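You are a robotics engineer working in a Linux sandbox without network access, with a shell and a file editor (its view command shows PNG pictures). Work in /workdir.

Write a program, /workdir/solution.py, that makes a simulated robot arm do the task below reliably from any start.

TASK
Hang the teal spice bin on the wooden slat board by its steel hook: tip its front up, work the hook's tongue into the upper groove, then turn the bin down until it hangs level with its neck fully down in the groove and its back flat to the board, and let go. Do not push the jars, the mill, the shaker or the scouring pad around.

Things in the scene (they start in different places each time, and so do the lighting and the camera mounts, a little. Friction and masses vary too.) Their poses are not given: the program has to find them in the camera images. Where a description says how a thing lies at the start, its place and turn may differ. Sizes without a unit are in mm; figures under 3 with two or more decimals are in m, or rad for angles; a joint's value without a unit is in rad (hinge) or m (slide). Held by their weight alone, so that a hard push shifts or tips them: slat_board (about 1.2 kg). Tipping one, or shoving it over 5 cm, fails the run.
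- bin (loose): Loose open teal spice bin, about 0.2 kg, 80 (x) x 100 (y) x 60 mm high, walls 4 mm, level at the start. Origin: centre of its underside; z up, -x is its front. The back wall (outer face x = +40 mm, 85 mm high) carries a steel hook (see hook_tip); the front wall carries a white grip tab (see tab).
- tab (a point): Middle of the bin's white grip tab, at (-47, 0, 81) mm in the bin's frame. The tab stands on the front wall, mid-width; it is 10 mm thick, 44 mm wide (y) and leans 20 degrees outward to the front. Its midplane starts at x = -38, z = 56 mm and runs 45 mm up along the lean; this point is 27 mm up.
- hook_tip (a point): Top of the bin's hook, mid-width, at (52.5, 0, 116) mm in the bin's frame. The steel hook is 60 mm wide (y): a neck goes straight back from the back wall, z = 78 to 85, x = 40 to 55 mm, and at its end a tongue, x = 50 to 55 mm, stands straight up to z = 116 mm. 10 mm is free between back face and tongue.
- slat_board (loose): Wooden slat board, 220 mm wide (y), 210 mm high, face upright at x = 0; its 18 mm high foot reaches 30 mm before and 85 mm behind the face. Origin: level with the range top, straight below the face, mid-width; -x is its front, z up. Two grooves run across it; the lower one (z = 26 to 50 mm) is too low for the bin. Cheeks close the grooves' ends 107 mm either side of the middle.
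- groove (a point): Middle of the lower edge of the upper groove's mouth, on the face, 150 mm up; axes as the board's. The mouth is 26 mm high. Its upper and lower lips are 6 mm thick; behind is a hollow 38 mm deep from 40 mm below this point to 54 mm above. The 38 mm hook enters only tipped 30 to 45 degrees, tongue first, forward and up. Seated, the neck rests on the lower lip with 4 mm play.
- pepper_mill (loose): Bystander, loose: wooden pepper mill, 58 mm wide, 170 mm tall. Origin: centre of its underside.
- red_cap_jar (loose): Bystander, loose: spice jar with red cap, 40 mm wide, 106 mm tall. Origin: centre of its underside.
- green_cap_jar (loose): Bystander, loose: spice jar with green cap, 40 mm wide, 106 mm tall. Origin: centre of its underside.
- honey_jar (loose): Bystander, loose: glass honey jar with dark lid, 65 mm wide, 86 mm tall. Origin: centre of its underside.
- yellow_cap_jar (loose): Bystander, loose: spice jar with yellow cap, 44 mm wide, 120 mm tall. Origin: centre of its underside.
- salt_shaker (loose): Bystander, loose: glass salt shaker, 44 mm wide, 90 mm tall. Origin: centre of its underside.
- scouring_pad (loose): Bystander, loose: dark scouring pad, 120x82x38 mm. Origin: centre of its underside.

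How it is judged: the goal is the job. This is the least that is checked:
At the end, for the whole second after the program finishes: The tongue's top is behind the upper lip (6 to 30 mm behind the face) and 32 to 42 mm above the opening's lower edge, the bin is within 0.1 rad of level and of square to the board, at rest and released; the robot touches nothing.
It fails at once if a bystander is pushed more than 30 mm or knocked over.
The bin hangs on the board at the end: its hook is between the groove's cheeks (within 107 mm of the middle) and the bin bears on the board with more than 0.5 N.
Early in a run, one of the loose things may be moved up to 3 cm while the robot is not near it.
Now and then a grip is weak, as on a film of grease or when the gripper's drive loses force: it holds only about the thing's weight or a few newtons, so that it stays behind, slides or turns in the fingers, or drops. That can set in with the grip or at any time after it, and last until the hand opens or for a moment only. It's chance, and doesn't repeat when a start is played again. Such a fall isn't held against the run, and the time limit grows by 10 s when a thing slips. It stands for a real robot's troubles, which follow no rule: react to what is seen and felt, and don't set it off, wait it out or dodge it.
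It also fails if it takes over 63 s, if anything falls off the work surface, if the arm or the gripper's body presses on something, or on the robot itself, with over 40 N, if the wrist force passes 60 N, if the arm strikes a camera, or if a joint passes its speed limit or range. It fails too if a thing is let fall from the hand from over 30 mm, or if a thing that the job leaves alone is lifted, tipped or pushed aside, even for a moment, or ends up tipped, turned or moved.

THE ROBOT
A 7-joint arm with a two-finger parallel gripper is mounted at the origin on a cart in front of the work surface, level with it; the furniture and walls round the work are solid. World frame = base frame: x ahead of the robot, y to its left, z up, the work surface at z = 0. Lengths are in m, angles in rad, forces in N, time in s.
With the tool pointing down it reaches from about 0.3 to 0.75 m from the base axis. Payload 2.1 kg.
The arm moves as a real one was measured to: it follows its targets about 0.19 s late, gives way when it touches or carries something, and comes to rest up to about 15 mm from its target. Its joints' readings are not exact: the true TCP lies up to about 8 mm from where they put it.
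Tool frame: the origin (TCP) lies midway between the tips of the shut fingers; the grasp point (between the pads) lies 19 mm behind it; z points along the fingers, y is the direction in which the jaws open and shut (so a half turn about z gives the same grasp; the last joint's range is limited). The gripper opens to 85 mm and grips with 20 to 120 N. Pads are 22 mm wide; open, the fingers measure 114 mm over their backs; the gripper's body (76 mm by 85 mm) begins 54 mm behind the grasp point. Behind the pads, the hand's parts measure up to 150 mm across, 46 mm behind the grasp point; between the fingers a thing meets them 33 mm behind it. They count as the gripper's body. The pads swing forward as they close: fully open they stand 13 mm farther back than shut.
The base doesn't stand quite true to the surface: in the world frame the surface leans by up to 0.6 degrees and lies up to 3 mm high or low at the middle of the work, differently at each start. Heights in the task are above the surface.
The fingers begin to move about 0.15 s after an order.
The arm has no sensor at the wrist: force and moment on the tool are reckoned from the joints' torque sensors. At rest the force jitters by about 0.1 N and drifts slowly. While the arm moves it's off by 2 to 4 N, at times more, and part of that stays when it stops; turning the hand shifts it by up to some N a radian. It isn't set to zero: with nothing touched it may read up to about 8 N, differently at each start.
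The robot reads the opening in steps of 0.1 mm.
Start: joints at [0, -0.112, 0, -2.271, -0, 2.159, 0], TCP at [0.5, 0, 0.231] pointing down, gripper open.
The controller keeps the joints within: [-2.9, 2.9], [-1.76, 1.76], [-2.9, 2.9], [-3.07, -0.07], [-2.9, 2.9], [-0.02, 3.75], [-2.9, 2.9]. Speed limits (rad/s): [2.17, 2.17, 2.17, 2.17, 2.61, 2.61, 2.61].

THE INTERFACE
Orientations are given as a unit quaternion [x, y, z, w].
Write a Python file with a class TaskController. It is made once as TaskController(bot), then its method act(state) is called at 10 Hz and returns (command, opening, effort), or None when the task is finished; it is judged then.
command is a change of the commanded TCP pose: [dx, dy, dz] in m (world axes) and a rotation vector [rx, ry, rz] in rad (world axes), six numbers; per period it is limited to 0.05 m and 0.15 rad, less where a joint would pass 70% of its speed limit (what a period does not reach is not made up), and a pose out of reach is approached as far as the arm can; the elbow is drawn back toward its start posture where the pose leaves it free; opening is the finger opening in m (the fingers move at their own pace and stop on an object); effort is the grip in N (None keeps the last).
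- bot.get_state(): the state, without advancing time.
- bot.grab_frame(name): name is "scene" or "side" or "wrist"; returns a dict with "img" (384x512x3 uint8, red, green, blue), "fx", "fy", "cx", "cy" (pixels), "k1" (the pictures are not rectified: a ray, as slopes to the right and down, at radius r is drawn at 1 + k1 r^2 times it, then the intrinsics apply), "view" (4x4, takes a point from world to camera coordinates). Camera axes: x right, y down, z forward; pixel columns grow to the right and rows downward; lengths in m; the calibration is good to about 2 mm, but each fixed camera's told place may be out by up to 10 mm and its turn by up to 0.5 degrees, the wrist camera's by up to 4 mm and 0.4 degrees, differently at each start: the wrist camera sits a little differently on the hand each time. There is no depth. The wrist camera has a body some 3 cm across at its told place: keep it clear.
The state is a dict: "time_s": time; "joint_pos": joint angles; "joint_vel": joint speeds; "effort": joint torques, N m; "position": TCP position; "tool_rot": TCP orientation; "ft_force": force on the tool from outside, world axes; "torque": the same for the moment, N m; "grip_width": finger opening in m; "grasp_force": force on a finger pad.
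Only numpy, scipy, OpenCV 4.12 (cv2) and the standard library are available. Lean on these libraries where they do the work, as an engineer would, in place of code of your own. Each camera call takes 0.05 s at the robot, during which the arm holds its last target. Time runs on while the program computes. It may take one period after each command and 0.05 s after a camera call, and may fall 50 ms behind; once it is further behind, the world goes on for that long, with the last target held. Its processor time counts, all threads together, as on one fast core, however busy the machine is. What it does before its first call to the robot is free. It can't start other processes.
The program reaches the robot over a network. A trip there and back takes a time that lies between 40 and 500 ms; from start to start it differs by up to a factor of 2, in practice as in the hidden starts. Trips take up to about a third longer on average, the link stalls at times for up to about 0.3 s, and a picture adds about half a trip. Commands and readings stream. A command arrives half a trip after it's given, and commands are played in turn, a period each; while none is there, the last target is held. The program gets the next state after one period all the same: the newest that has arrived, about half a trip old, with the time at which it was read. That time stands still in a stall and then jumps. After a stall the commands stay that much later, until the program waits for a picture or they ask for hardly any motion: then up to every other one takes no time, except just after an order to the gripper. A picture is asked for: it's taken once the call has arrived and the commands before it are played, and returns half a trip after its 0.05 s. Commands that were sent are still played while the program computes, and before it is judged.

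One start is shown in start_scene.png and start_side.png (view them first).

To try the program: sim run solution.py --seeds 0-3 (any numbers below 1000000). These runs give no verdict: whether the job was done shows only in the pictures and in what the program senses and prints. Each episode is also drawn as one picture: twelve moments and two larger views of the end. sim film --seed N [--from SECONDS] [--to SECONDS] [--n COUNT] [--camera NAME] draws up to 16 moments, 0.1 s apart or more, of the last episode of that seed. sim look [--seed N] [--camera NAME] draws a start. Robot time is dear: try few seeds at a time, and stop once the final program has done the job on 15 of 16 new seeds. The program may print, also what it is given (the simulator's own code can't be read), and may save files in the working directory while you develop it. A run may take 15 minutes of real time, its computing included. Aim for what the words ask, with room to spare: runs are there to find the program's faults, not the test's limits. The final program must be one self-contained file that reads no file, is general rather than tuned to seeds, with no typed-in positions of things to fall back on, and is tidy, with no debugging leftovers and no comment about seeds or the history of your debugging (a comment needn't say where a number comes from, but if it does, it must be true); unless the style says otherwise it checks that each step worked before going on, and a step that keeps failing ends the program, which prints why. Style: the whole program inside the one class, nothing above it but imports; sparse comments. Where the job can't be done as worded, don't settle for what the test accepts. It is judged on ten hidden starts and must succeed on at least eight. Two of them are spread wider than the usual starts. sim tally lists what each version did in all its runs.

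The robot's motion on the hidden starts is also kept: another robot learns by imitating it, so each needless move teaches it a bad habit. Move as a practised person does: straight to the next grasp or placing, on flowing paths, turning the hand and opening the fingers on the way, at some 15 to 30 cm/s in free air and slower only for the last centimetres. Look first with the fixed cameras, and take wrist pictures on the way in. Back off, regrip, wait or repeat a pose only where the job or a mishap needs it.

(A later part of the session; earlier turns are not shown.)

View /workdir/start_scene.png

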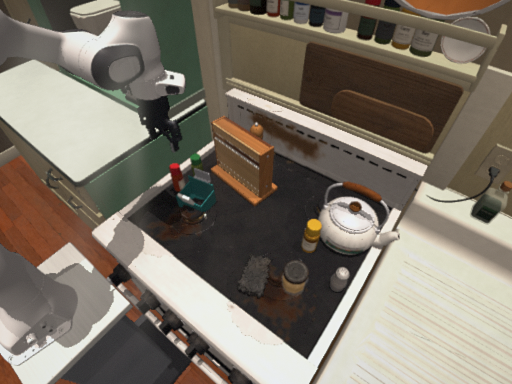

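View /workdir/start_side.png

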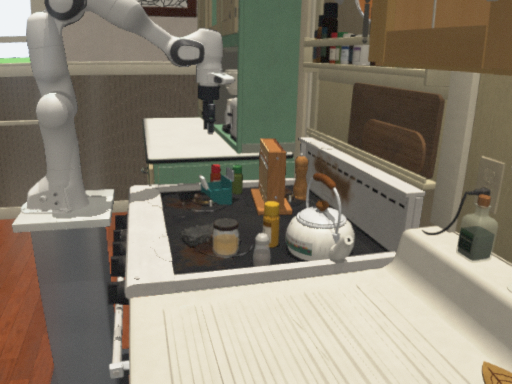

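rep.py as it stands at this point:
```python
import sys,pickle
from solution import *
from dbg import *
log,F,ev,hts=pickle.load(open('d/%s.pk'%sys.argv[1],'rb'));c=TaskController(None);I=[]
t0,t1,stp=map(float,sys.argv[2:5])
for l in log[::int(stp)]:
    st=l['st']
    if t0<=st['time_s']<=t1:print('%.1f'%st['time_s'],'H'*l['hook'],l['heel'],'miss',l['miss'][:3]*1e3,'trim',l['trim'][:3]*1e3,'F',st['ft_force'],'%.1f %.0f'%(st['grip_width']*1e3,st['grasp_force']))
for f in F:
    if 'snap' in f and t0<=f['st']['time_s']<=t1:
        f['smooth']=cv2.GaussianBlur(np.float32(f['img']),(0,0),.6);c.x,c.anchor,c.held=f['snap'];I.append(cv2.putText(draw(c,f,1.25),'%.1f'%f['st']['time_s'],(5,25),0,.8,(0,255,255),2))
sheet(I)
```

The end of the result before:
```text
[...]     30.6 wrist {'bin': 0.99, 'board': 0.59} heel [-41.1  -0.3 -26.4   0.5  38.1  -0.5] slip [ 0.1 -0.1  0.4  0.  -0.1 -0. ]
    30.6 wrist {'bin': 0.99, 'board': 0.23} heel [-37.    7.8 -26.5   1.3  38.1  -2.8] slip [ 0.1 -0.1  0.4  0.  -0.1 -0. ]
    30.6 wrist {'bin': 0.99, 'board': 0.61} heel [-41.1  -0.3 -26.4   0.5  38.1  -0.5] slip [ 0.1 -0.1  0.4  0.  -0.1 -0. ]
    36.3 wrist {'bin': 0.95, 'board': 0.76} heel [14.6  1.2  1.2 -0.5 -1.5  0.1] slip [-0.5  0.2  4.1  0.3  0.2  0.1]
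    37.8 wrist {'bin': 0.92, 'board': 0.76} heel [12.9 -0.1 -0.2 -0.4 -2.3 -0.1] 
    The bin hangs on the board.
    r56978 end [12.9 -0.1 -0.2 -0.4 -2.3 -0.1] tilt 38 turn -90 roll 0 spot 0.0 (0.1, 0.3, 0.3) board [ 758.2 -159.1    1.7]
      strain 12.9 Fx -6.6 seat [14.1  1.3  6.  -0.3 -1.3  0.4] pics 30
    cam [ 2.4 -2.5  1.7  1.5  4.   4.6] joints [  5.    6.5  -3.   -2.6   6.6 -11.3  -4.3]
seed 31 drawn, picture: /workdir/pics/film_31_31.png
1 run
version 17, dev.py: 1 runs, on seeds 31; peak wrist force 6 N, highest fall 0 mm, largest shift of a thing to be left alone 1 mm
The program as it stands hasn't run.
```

```bash
cd /workdir && export OMP_NUM_THREADS=1; python3 rep.py r56978 9 13 2; echo; python3 rep.py r56978 20 22.5 1; echo; python3 rep.py r56978 30 37 1 | awk '{if ($(NF-1)!="9.0" || $NF<76 || NR%5==0) print}'; python3 rep.py r56978 20 38 1000 >/dev/null; cat mk.py
```

View /workdir/t.png

```text
9.3 H [-25.5  -0.1 -16.6  -0.1  38.7  -0.1] miss [ 0.4 -0.1  0.6] trim [-1.6 -2.   1.1] F [-1.6 -3.  -2.6] 9.0 78
9.5 H [-23.6  -0.3 -16.2  -0.   38.9  -0.1] miss [1.9 0.1 1.1] trim [-1.2 -1.9  1.4] F [-1.9 -3.4 -2.8] 9.0 78
9.7 H [-19.6  -0.5 -13.6  -0.   39.   -0.1] miss [2.3 0.4 0.6] trim [-0.5 -1.8  1.6] F [-1.6 -2.9 -2.7] 10.7 0
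9.9 H [-17.9  -0.9  -9.4   0.   39.3  -0.1] miss [ 4.1  0.6 -1.8] trim [ 0.6 -1.7  1.2] F [-2.5 -3.  -4.1] 8.1 79
10.1 H [-16.3  -1.   -7.4   0.1  39.7  -0.2] miss [ 5.2  0.7 -1.8] trim [ 1.8 -1.5  0.7] F [-3.8 -3.4 -4.4] 8.1 79
10.3 H [-14.5  -1.1  -5.1   0.1  39.9  -0.2] miss [ 5.4  0.8 -1.8] trim [ 2.9 -1.3  0.2] F [-4.2 -2.9 -3.5] 8.1 79
10.5 H [-11.9  -1.   -2.    0.1  39.9  -0.2] miss [ 4.9  0.6 -2. ] trim [ 4.  -1.1 -0.4] F [-4.8 -3.2 -3.3] 8.1 79
10.7 H [-9.5 -0.8  0.8  0.1 39.9 -0.2] miss [ 4.8  0.4 -1.8] trim [ 5.1 -0.9 -0.9] F [-5.6 -3.2 -3.7] 8.1 79
10.9 H [-7.4 -0.2 -6.5 -0.9 34.2 -0.1] miss [ 5.   0.4 -2.1] trim [-1.5 -1.  -0.4] F [-6.  -2.5 -2.4] 8.1 79
11.5 H [-7.8  1.9 -5.8 -0.8 33.  -0.1] miss [-2.9 -1.5  2.4] trim [-2.4 -1.3  0.2] F [-0.3 -3.6 -2.2] 8.1 79
11.7 H [-26.8   4.6  -8.6   0.   37.1  -0.1] miss [ 6.1 -4.8 -1.7] trim [-2.4 -2.3  0.2] F [-1.2 -2.9 -1.9] 8.1 79
11.9 H [-29.4   1.9 -16.3   0.2  38.8  -0.3] miss [ 2.4 -2.2 -0.8] trim [-1.5 -3.2 -0.3] F [-0.3 -2.  -0.4] 8.1 79
12.0 H [-29.7  -0.4 -18.8   0.2  39.   -0.4] miss [-0.1 -0.2  0.7] trim [-1.5 -3.2 -0.2] F [-0.7 -2.5 -1.2] 8.1 79
12.3 H [-36.   -2.1 -22.9   0.1  39.2  -0.4] miss [-0.9  1.4  3.1] trim [-1.8 -2.8  0.7] F [ 1.3 -3.5 -2.6] 8.1 79
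12.8  [-45.9  -0.5 -29.8   0.2  39.3  -0.3] miss [-1.3  0.2  1. ] trim [-1.8 -2.7  0.7] F [ 0.6 -3.4 -3.6] 8.1 79
13.0  [-44.7  -0.8 -31.6   0.   38.4  -0.3] miss [-4.7  0.6  1.2] trim [-1.9 -2.7  0.8] F [ 0.6 -3.3 -2. ] 8.1 79

20.1  [-70.5  -0.2  -4.4  -0.3  -0.7  -0. ] miss [-1.7  0.1  0. ] trim [-2.5  2.2  5.1] F [-1.5 -3.  -3.7] 9.0 78
20.2  [-63.5  -0.2  30.7  -0.2  -0.1   0.1] miss [-1.7  0.1  0. ] trim [-2.5  2.2  5.1] F [-3.  -4.5 -1.5] 9.0 78
20.7  [-60.4   2.1  31.3  -0.    0.4   0.3] miss [ 0.1 -2.  -4.2] trim [-2.5  2.   4.8] F [-2.3 -1.7 -1.2] 9.0 78
20.8  [-59.4   1.2  19.7   0.3   3.6   0.3] miss [ 0.1 -2.  -4.2] trim [-2.5  2.   4.8] F [-3.  -2.2  0.1] 9.5 42
21.0  [-52.3   0.1  20.3   0.3   5.1   0.2] miss [-2.5 -0.2  0.6] trim [-2.7  2.   4.8] F [-2.8 -2.2 -2.5] 8.9 82
21.1  [-45.9  -0.7  23.    0.3   5.3   0.2] miss [-8.5  0.6 -2.2] trim [-3.   2.   4.7] F [-0.9 -3.3 -1.2] 8.9 82
21.2  [-47.7  -0.8  20.4   0.3   5.7   0.2] miss [-6.6  0.6 -0.2] trim [-3.2  2.   4.7] F [-2.  -3.5 -1.9] 8.9 82
21.3  [-53.   -0.1  14.1   0.4   8.3   0.2] miss [-0.8  0.   2.6] trim [-3.2  2.   4.8] F [-2.8 -2.7 -2.9] 8.9 82
21.4  [-53.8   0.8  11.    0.5  12.    0.2] miss [ 0.9 -0.8  1. ] trim [-3.2  2.   4.9] F [-2.7 -2.5 -2.6] 8.9 82
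21.5  [-49.3   1.5  11.2   0.5  14.6   0.1] miss [-2.1 -1.4 -2. ] trim [-3.3  2.   4.8] F [-3.1 -3.1 -1.5] 8.9 82
21.6  [-49.6   2.2   7.    0.7  19.    0.1] miss [ 0.3 -1.9 -2.9] trim [-3.3  1.8  4.6] F [-2.8 -2.3 -2.5] 8.9 82
21.7  [-49.    2.5   2.4   0.8  23.9   0. ] miss [ 1.9 -2.1 -4. ] trim [-3.1  1.7  4.2] F [-2.8 -2.7 -3.2] 8.9 82
21.8  [-46.5   2.1  -2.3   0.9  28.5  -0.1] miss [ 1.5 -1.7 -4.5] trim [-2.9  1.4  3.7] F [-1.  -2.6 -1.7] 8.9 82
21.9  [-44.    1.1  -7.8   1.   32.6  -0.4] miss [ 0.6 -1.  -3.8] trim [-2.8  1.3  3.1] F [-2.4 -3.4 -1.7] 8.9 82
22.0  [-41.3  -1.2 -30.2   0.5  38.5  -0.9] miss [ 0.6 -1.  -3.8] trim [-2.8  1.3  3.1] F [-2.3 -3.4 -1. ] 8.9 82

30.5 H [-41.1  -0.3 -26.4   0.5  38.1  -0.5] miss [-5.4  0.8  6.5] trim [-3.2  1.2  3.8] F [ 0.6 -3.7 -3. ] 9.0 79
30.7 H [-40.    0.2 -24.2   0.3  37.6  -0.5] miss [-3.4 -0.9  3.3] trim [-3.7  1.1  4.2] F [-1.2 -3.7 -3.7] 8.9 82
30.8 H [-40.4   0.5 -23.2   0.3  37.5  -0.4] miss [-2.2 -1.2  2.7] trim [-4.   0.9  4.6] F [-1.  -3.3 -3.7] 8.9 82
30.9 H [-40.6   0.6 -23.    0.3  37.5  -0.4] miss [-0.7 -1.3  2.7] trim [-4.2  0.7  5. ] F [-1.3 -3.3 -3.5] 8.9 82
30.9 H [-40.6   0.6 -23.    0.3  37.5  -0.4] miss [-0.3 -1.3  2.8] trim [-4.2  0.5  5.4] F [-1.1 -3.4 -3.8] 8.9 82
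31.1 H [-38.9   0.1 -21.4   0.2  37.3  -0.5] miss [-0.1 -0.9  1.8] trim [-4.2  0.4  5.7] F [-1.9 -2.8 -4.1] 8.9 82
31.2 H [-37.4   0.  -20.3   0.1  37.3  -0.5] miss [ 0.3 -0.8  1.1] trim [-4.2  0.3  5.8] F [-2.2 -3.1 -3.8] 8.9 82
31.3 H [-36.2   0.1 -19.5   0.1  37.3  -0.5] miss [ 1.9 -0.8  0.8] trim [-3.9  0.2  5.9] F [-2.5 -3.1 -3.9] 8.9 82
31.4 H [-34.3   0.  -18.6   0.1  37.5  -0.5] miss [ 2.8 -0.8  0.4] trim [-3.5  0.1  6. ] F [-2.5 -2.9 -3.6] 8.9 82
31.5 H [-31.6  -0.  -17.7   0.   37.6  -0.4] miss [ 3.  -0.7  0.1] trim [-3.1 -0.   6. ] F [-2.4 -2.9 -2.8] 8.9 82
31.6 H [-28.8  -0.  -16.9  -0.   37.7  -0.4] miss [ 2.8 -0.6 -0.1] trim [-2.7 -0.1  6. ] F [-2.3 -2.6 -2.6] 8.9 82
31.7 H [-26.1  -0.  -16.3  -0.   37.8  -0.4] miss [ 2.4 -0.5 -0.2] trim [-2.3 -0.2  6. ] F [-2.3 -2.3 -2.1] 8.9 82
31.8 H [-23.7  -0.1 -15.8  -0.   37.9  -0.3] miss [ 1.9 -0.3  0. ] trim [-2.1 -0.2  6. ] F [-1.8 -2.8 -1.8] 8.9 82
31.9 H [-21.4  -0.3 -15.3  -0.   38.   -0.2] miss [ 1.7 -0.1  0.3] trim [-1.8 -0.2  6. ] F [-2.2 -3.5 -2.3] 8.9 82
32.0 H [-18.9  -0.4 -14.3  -0.   38.1  -0.2] miss [1.4 0.1 0.3] trim [-1.6 -0.2  6. ] F [-1.4 -3.1 -2.6] 8.9 82
32.1 H [-16.4  -0.6 -13.1  -0.   38.1  -0.1] miss [0.9 0.4 0.2] trim [-1.5 -0.2  6.1] F [-1.5 -2.6 -3.5] 8.9 82
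32.2 H [-14.1  -0.8 -12.   -0.   38.1  -0.1] miss [0.5 0.7 0.3] trim [-1.4 -0.1  6.1] F [-1.8 -2.4 -3. ] 8.9 82
32.3 H [-12.   -1.1 -10.8  -0.   38.2  -0.1] miss [0.1 0.9 0.5] trim [-1.4  0.1  6.2] F [-2.4 -3.4 -2.6] 8.9 82
32.4 H [-11.1  -1.3  -9.6  -0.   38.3  -0.2] miss [0.4 1.1 0.3] trim [-1.4  0.2  6.2] F [-2.7 -3.6 -2.8] 8.9 82
32.5 H [-10.   -1.6  -8.3  -0.1  38.4  -0.2] miss [0.4 1.3 0.3] trim [-1.3  0.4  6.3] F [-3.1 -4.1 -3.1] 8.9 82
32.6 H [-8.7 -1.7 -6.7 -0.1 38.4 -0.2] miss [0.3 1.4 0.2] trim [-1.3  0.6  6.3] F [-3.3 -4.1 -3.2] 8.9 82
32.7 H [-7.4 -1.7 -5.1 -0.1 38.3 -0.2] miss [0.2 1.3 0.3] trim [-1.2  0.8  6.3] F [-3.1 -4.  -3. ] 8.9 82
32.8 H [-6.1 -1.6 -3.5 -0.2 38.3 -0.2] miss [0.  1.2 0.4] trim [-1.2  1.   6.4] F [-3.3 -4.  -2.3] 8.9 82
32.9 H [-4.8 -1.5 -1.8 -0.2 38.2 -0.2] miss [-0.1  1.1  0.4] trim [-1.2  1.1  6.5] F [-4.  -4.  -2.2] 8.9 82
33.0 H [-3.4 -1.3 -0.1 -0.2 38.1 -0.1] miss [-0.1  1.1  0.4] trim [-1.3  1.3  6.5] F [-4.1 -4.4 -3. ] 8.9 82
33.1 H [-1.7 -1.3  1.7 -0.2 38.  -0.1] miss [-0.4  1.2 -0.3] trim [-1.3  1.4  6.5] F [-6.1 -4.1 -1.2] 8.9 82
33.2 H [-0.9 -1.1  2.6 -0.2 37.8 -0.1] miss [ 0.   0.9 -0.6] trim [-1.3  1.6  6.4] F [-6.6 -4.7 -1.6] 8.9 82
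33.3 H [ 0.3 -0.8  3.2 -0.1 37.2 -0.1] miss [-0.   0.7 -0.7] trim [-1.3  1.7  6.3] F [-6.6 -4.6 -2.1] 8.9 82
33.4 H [ 2.2 -0.4  4.  -0.1 36.3 -0. ] miss [-1.   0.3 -1.2] trim [-1.4  1.7  6.1] F [-5.9 -4.4 -1.8] 8.9 82
33.5 H [ 3.   0.1  4.9 -0.1 35.3 -0. ] miss [-0.9 -0.2 -2.1] trim [-1.5  1.7  5.9] F [-5.5 -4.2 -1.8] 8.9 82
33.6 H [ 3.4  0.6  5.7 -0.2 34.2  0. ] miss [-0.4 -0.8 -2.9] trim [-1.6  1.6  5.5] F [-5.2 -3.8 -1.2] 8.9 82
33.7 H [ 3.6  0.9  6.  -0.2 33.1 -0. ] miss [ 0.3 -1.  -3.4] trim [-1.6  1.5  5.1] F [-3.5 -3.  -2. ] 8.9 82
33.8 H [ 8.2  1.3  6.5 -0.1 31.1 -0.1] miss [-3.  -1.5 -3. ] trim [-1.9  1.3  4.8] F [-1.7 -2.4 -1.9] 8.9 82
33.9 H [11.1  1.6  5.7 -0.1 29.4 -0.1] miss [-4.7 -1.9 -1.8] trim [-2.3  1.1  4.6] F [-1.3 -3.3 -1.3] 8.9 82
34.0 H [12.2  1.8  4.6 -0.1 27.8  0. ] miss [-5.  -1.9 -0.6] trim [-2.8  0.9  4.5] F [-1.2 -3.3 -1. ] 8.9 82
34.1 H [13.   1.7  4.  -0.1 26.2  0.3] miss [-5.  -1.4  0. ] trim [-3.2  0.7  4.5] F [-0.8 -2.6 -0.5] 8.9 82
34.2 H [13.5  1.1  3.8 -0.1 24.4  0.6] miss [-4.6 -0.3  0.2] trim [-3.6  0.7  4.5] F [ 0.  -1.7 -0.8] 8.9 82
34.3 H [13.6  0.4  3.9 -0.  22.4  0.7] miss [-3.9  0.7  0.2] trim [-4.   0.7  4.5] F [ 0.2 -2.4 -0.7] 8.9 82
34.4 H [13.6 -0.1  4.   0.  20.4  0.8] miss [-3.   1.4  0.2] trim [-4.3  0.9  4.6] F [-0.2 -2.2  0.1] 8.9 82
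34.5 H [13.4 -0.4  4.2  0.  18.4  0.9] miss [-2.2  1.7 -0.1] trim [-4.5  1.1  4.5] F [-0.6 -2.3  0.8] 8.9 82
34.6 H [13.3 -0.4  4.4  0.1 16.3  0.9] miss [-1.7  1.7 -0.3] trim [-4.7  1.2  4.5] F [-1.5 -2.6  0.9] 8.9 82
34.7 H [13.2 -0.2  4.6  0.1 14.   0.9] miss [-1.1  1.5 -0.4] trim [-4.8  1.4  4.5] F [-0.6 -3.5  0.9] 8.9 82
34.8 H [12.9  0.1  4.9  0.1 11.8  0.9] miss [-0.4  1.2 -0.3] trim [-4.9  1.5  4.4] F [-0.8 -4.3  0.3] 8.9 82
34.9 H [12.6  0.6  5.1  0.2  9.6  0.9] miss [ 0.2  0.8 -0.4] trim [-4.8  1.6  4.4] F [-0.9 -3.7  0.2] 8.9 82
35.0 H [12.4  1.   5.3  0.2  7.6  0.9] miss [ 0.5  0.3 -0.6] trim [-4.8  1.7  4.3] F [-2.2 -3.7 -0.7] 8.9 82
35.1 H [12.3  1.5  5.5  0.2  5.6  0.9] miss [ 0.7 -0.2 -0.7] trim [-4.7  1.6  4.2] F [-2.5 -4.1  0.4] 8.9 82
35.2 H [12.2  1.8  5.7  0.2  3.7  0.9] miss [ 1.1 -0.4 -0.6] trim [-4.5  1.6  4.1] F [-1.8 -3.3 -0.4] 8.9 82
35.3 H [12.1  2.1  5.8  0.2  2.1  0.9] miss [ 1.6 -0.7 -0.6] trim [-4.3  1.5  4.1] F [-3.5 -2.9  0.5] 8.9 82
35.4 H [12.5  2.   5.8  0.1  0.9  0.9] miss [ 1.9 -0.7 -0.8] trim [-4.   1.4  4. ] F [-3.5 -3.2  0.7] 8.9 82
35.5  [13.2  1.9  5.8 -0.1 -0.   0.8] miss [ 1.6 -0.7 -1.1] trim [-4.   1.4  4. ] F [-2.8 -3.   1. ] 8.9 82
35.6  [13.7  1.7  5.8 -0.2 -0.8  0.6] miss [ 1.5 -0.8 -1.6] trim [-4.   1.4  4. ] F [-6.2 -2.8  4.6] 8.9 83
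35.7  [14.   1.4  6.  -0.3 -1.3  0.4] miss [ 1.1 -0.7 -1.5] trim [-4.   1.4  4. ] F [-4.8 -2.6  3.8] 8.9 83
35.8  [14.1  1.3  6.  -0.3 -1.3  0.4] miss [ 1.1 -0.6 -2.2] trim [-4.   1.4  4. ] F [-5.2 -2.8  3.3] 8.9 82
35.9  [14.1  1.3  6.  -0.3 -1.3  0.4] miss [ 1.2 -0.6 -3. ] trim [-4.   1.4  4. ] F [-4.8 -3.1  3.1] 8.9 82
36.0  [14.6  1.2  1.2 -0.5 -1.5  0.1] miss [ 1.2 -0.6 -3. ] trim [-4.   1.4  4. ] F [-4.5 -2.9  3.6] 8.9 82
36.4  [14.6  1.2  1.2 -0.5 -1.5  0.1] miss [ 1.5 -0.3 -4.6] trim [-4.   1.4  4. ] F [-4.6 -2.7  5.5] 8.9 83
36.5  [14.6  1.2  1.2 -0.5 -1.5  0.1] miss [ 1.4 -0.  -3.8] trim [-4.   1.4  4. ] F [-4.6 -2.8  5.5] 8.9 83
36.6  [14.6  1.2  1.2 -0.5 -1.5  0.1] miss [ 1.7 -0.  -3.3] trim [-4.   1.4  4. ] F [-2.2 -3.3  2.2] 18.5 0
36.7  [14.6  1.2  1.2 -0.5 -1.5  0.1] miss [ 2.  -0.1 -2.3] trim [-3.8  1.4  3.6] F [-2.4 -3.4  2.4] 33.4 0
36.8  [14.6  1.2  1.2 -0.5 -1.5  0.1] miss [ 1.7 -0.2 -0.4] trim [-3.6  1.3  3.6] F [-1.7 -3.5  2.1] 40.0 0
36.9  [14.6  1.2  1.2 -0.5 -1.5  0.1] miss [ 1.5 -0.2  0.5] trim [-3.5  1.3  3.6] F [-1.5 -3.5  2.3] 40.0 0
37.0  [14.6  1.2  1.2 -0.5 -1.5  0.1] miss [ 0.7 -0.2  0.5] trim [-3.5  1.3  3.7] F [-1.6 -3.4 -0. ] 40.0 0
import pickle
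from solution import *
log,F,ev,hts=pickle.load(open('d/r56021.pk','rb'));f0=F[0];sift=cv2.SIFT_create(contrastThreshold=.01);k0,d0=sift.detectAndCompute(f0['img'],None);O={}
for i,p in enumerate(open('l.txt')):
    img=cv2.imread(p.strip())[...,::-1].copy();k,d=sift.detectAndCompute(img,None);m=[a for a,b in cv2.BFMatcher().knnMatch(d,d0,k=2) if a.distance<.8*b.distance and 100<k[a.queryIdx].pt[0]<420 and k[a.queryIdx].pt[1]>80]
    H=cv2.findHomography(np.float32([k[a.queryIdx].pt for a in m]),np.float32([k0[a.trainIdx].pt for a in m]),cv2.RANSAC,2.5)[0]
    O[i+4]=dict(f0,img=cv2.warpPerspective(img,H,(512,384),flags=cv2.INTER_CUBIC))
pickle.dump(O,open('d/stills.pk','wb'))
```

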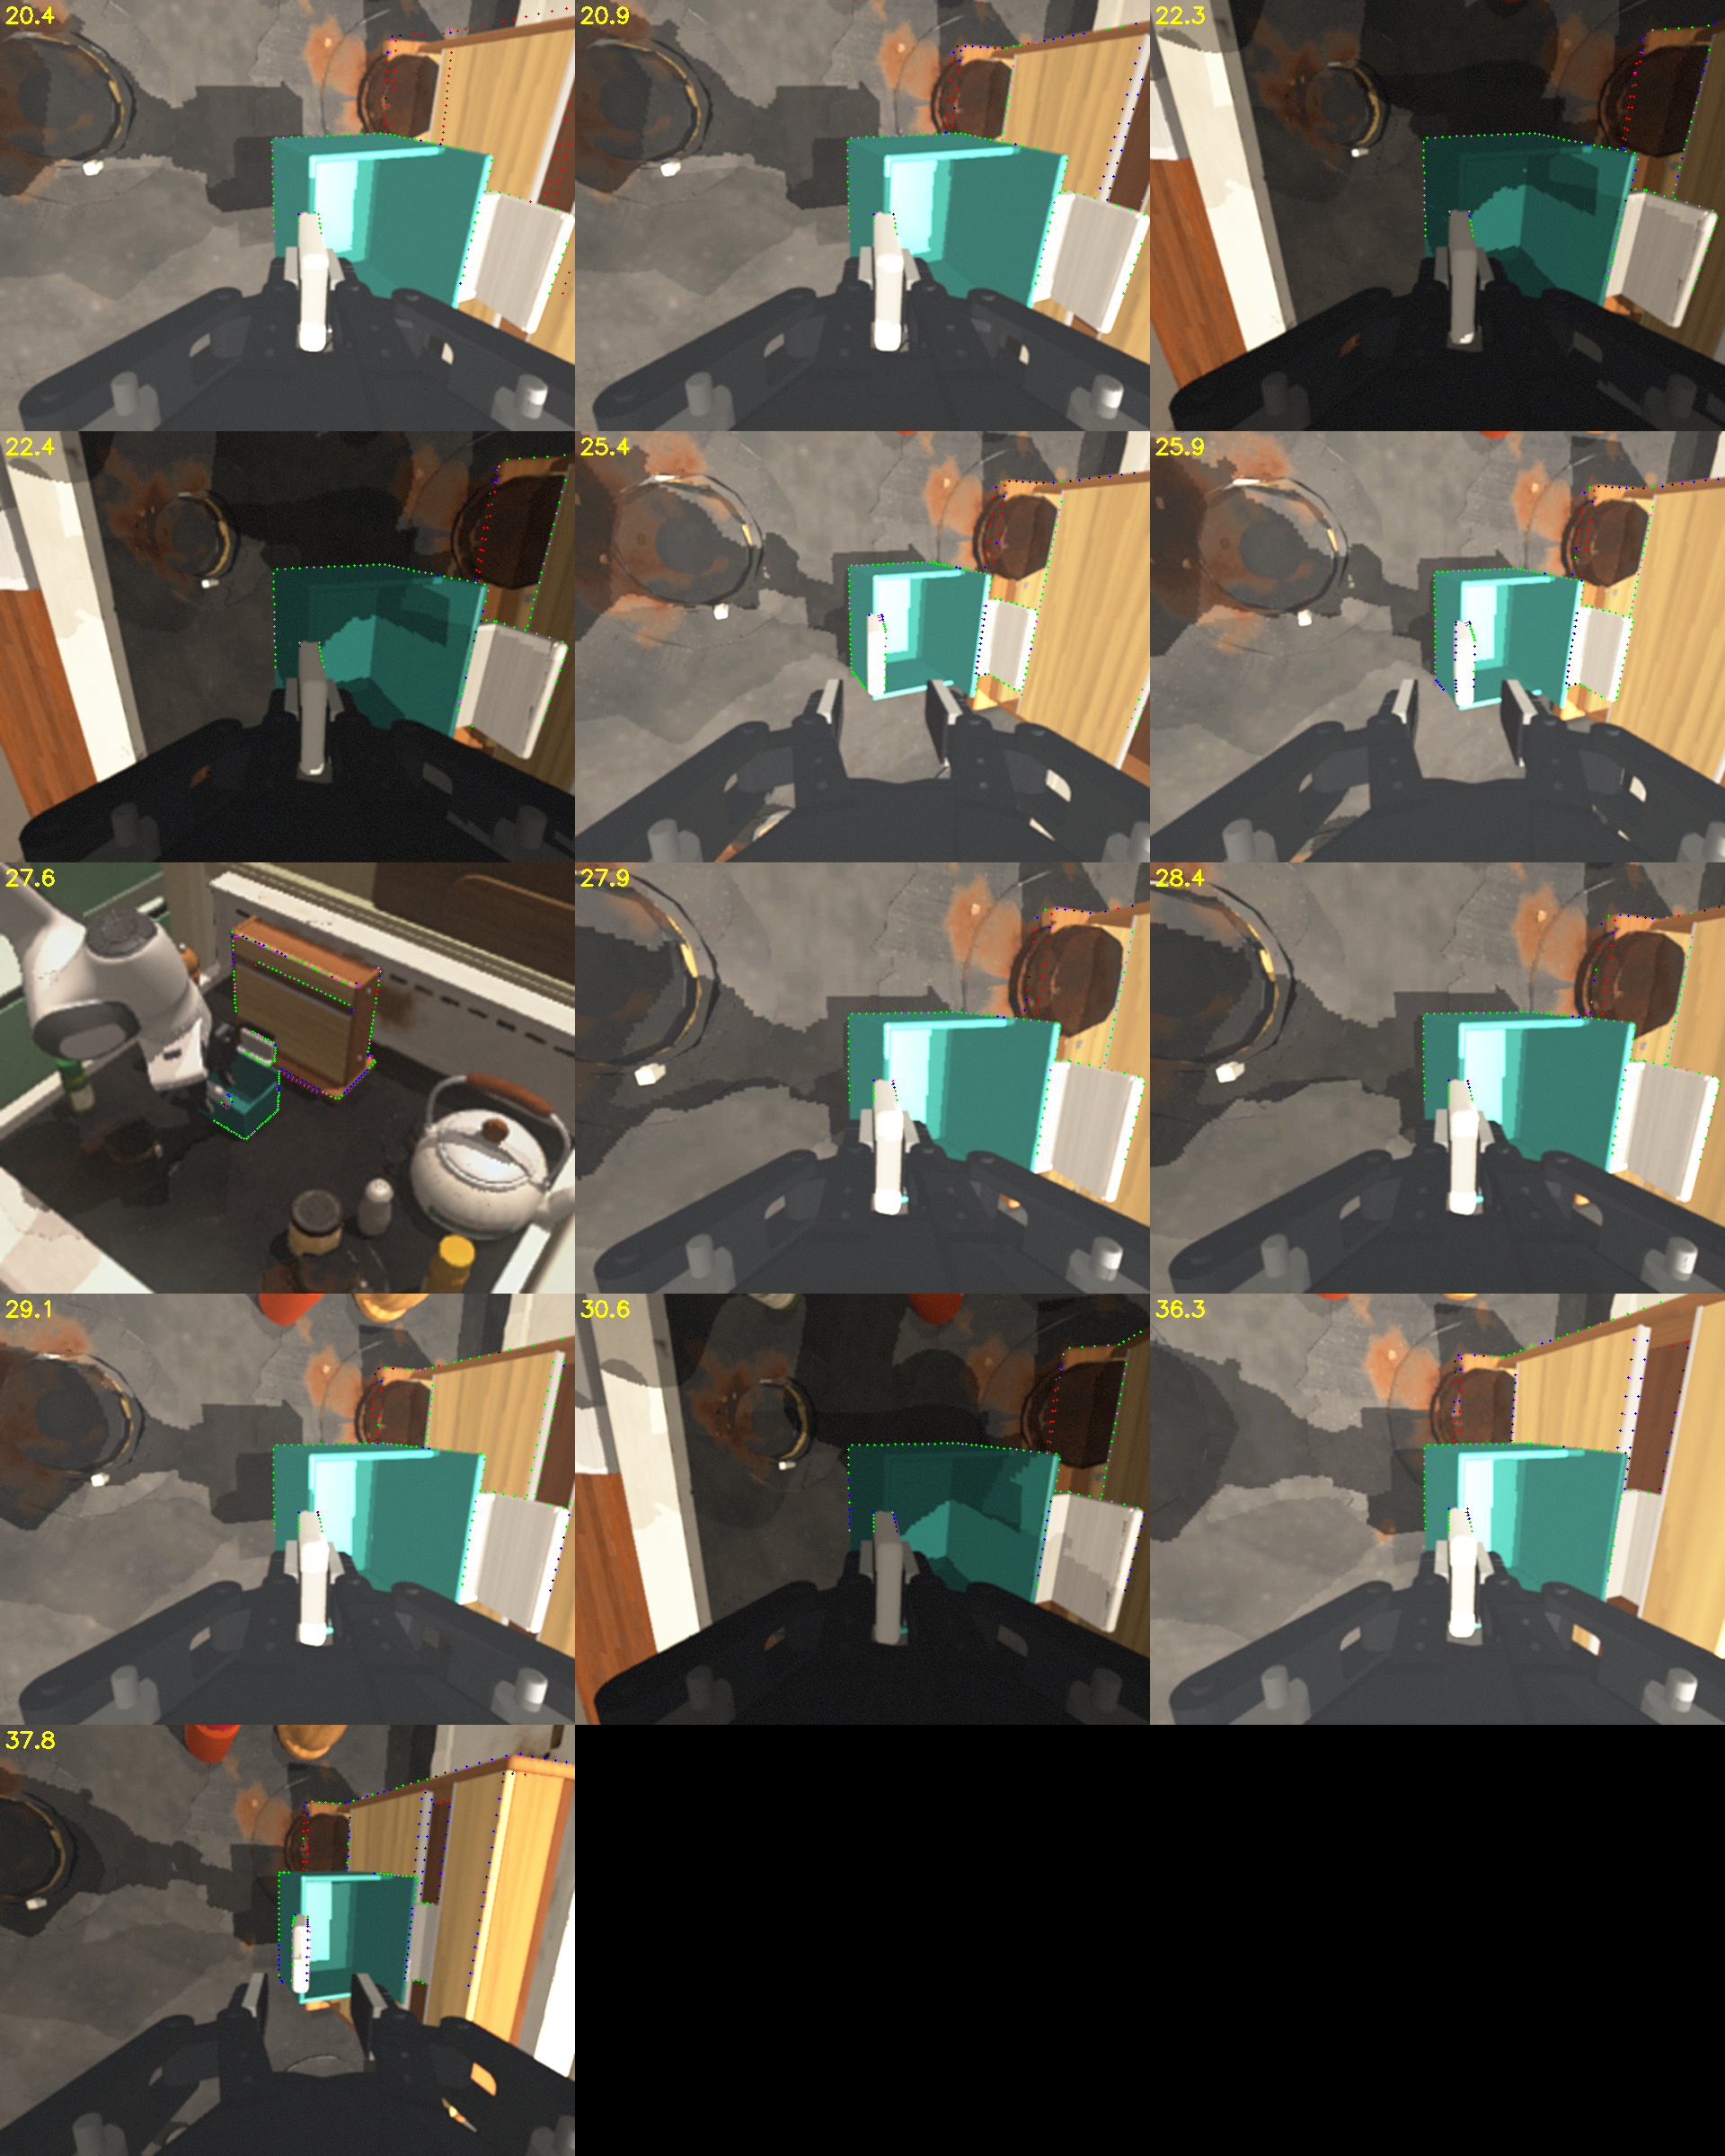

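```bash
cd /workdir && export OMP_NUM_THREADS=1; python3 - <<'E'
import pickle,glob,numpy as np
for n in sorted(glob.glob('d/r*.pk')):
    try: log=pickle.load(open(n,'rb'))[0]
    except Exception: continue
    f=np.array([l['st']['grasp_force'] for l in log if l['held']]);print(n,' '.join('%.1f'%v for v in f[-78::3]))
E
```

```text
d/r55762.pk 78.1 78.2 78.2 78.2 78.1 78.1 78.1 78.1 78.1 78.1 78.1 78.1 78.1 78.1 78.1 78.1 78.1 2.3 0.9 78.3 78.6 79.1 79.2 79.3 79.8 79.8
d/r55963.pk 78.3 78.2 78.2 78.1 78.2 78.2 78.2 78.2 78.2 78.2 78.2 78.2 78.2 78.2 78.2 78.2 78.2 78.2 78.2 78.2 78.2 78.2 78.2 78.2 78.2 78.2
d/r56043.pk 78.8 78.8 78.8 78.8 78.7 78.7 78.7 78.8 78.8 78.8 78.8 78.8 78.8 78.8 78.8 78.8 78.8 78.8 78.7 78.7 78.6 78.6 78.6 78.6 78.6 78.6
d/r56353.pk 78.2 78.1 78.1 77.9 77.9 78.0 78.0 78.0 78.0 78.0 78.0 78.0 78.0 78.0 78.0 78.0 78.0 78.0 78.0 78.0 77.9 77.9 77.9 77.9 77.9 78.0
d/r56617.pk 78.8 78.7 78.6 78.7 78.6 78.6 78.6 78.6 78.6 78.6 78.6 78.6 78.6 78.6 78.6 78.6 78.6 78.6 78.6 78.5 78.5 78.5 78.5 78.5 78.5 78.6
d/r56626.pk 77.8 77.9 77.8 77.8 77.8 77.8 77.8 77.9 77.9 77.9 77.9 77.9 77.9 77.9 77.9 77.9 77.9 77.9 77.9 77.8 77.8 77.8 77.9 77.9 77.9 78.0
d/r56666.pk 78.5 78.5 78.5 78.5 78.4 78.5 79.9 78.5 79.0 79.0 79.0 79.0 79.0 79.0 79.0 79.0 79.0 79.0 79.0 79.0 79.0 79.0 79.0 79.0 79.0 79.0
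d/r56671.pk 78.1 78.1 78.2 78.3 78.3 78.1 78.1 78.2 78.1 78.1 78.1 78.1 78.1 78.1 78.1 78.1 78.2 78.2 78.2 78.2 78.1 78.1 78.1 78.1 78.2 78.2
d/r56733.pk 78.9 78.8 78.9 79.0 79.0 79.0 78.9 78.9 78.9 78.9 78.9 78.9 78.9 78.9 78.9 78.9 78.9 78.9 78.9 78.9 78.9 78.9 78.9 78.9 79.0 79.0
d/r56836.pk 78.9 78.8 78.8 78.8 78.7 78.7 78.7 78.7 78.7 78.7 78.7 78.7 78.7 78.7 78.7 78.7 78.7 78.7 78.7 78.7 78.6 78.6 78.6 78.6 78.7 78.7
d/r56908.pk 78.3 78.3 78.1 78.0 78.1 78.1 78.1 78.1 78.1 78.1 78.0 78.1 78.1 78.0 78.0 78.0 78.1 78.1 78.1 78.0 78.0 78.0 78.0 14.9 80.0 80.6
d/r56978.pk 81.6 79.1 78.8 78.8 78.8 78.9 78.9 78.9 78.9 81.9 81.9 81.9 81.9 81.9 81.9 81.8 81.8 81.9 81.8 81.8 81.8 81.7 81.7 81.8 82.0 82.6
d/r57016.pk 78.7 78.6 78.6 78.7 78.7 78.6 78.7 78.6 78.6 78.6 78.6 78.6 78.6 78.6 78.6 78.6 78.7 78.6 78.6 78.6 78.6 78.6 78.6 78.6 78.6 78.7
d/r57956.pk 78.2 78.3 78.2 78.2 78.2 78.2 78.2 78.2 78.2 78.2 78.2 78.2 78.2 78.2 78.2 78.2 78.2 78.2 78.2 78.2 78.2 78.2 78.2 78.2 78.2 78.3
```

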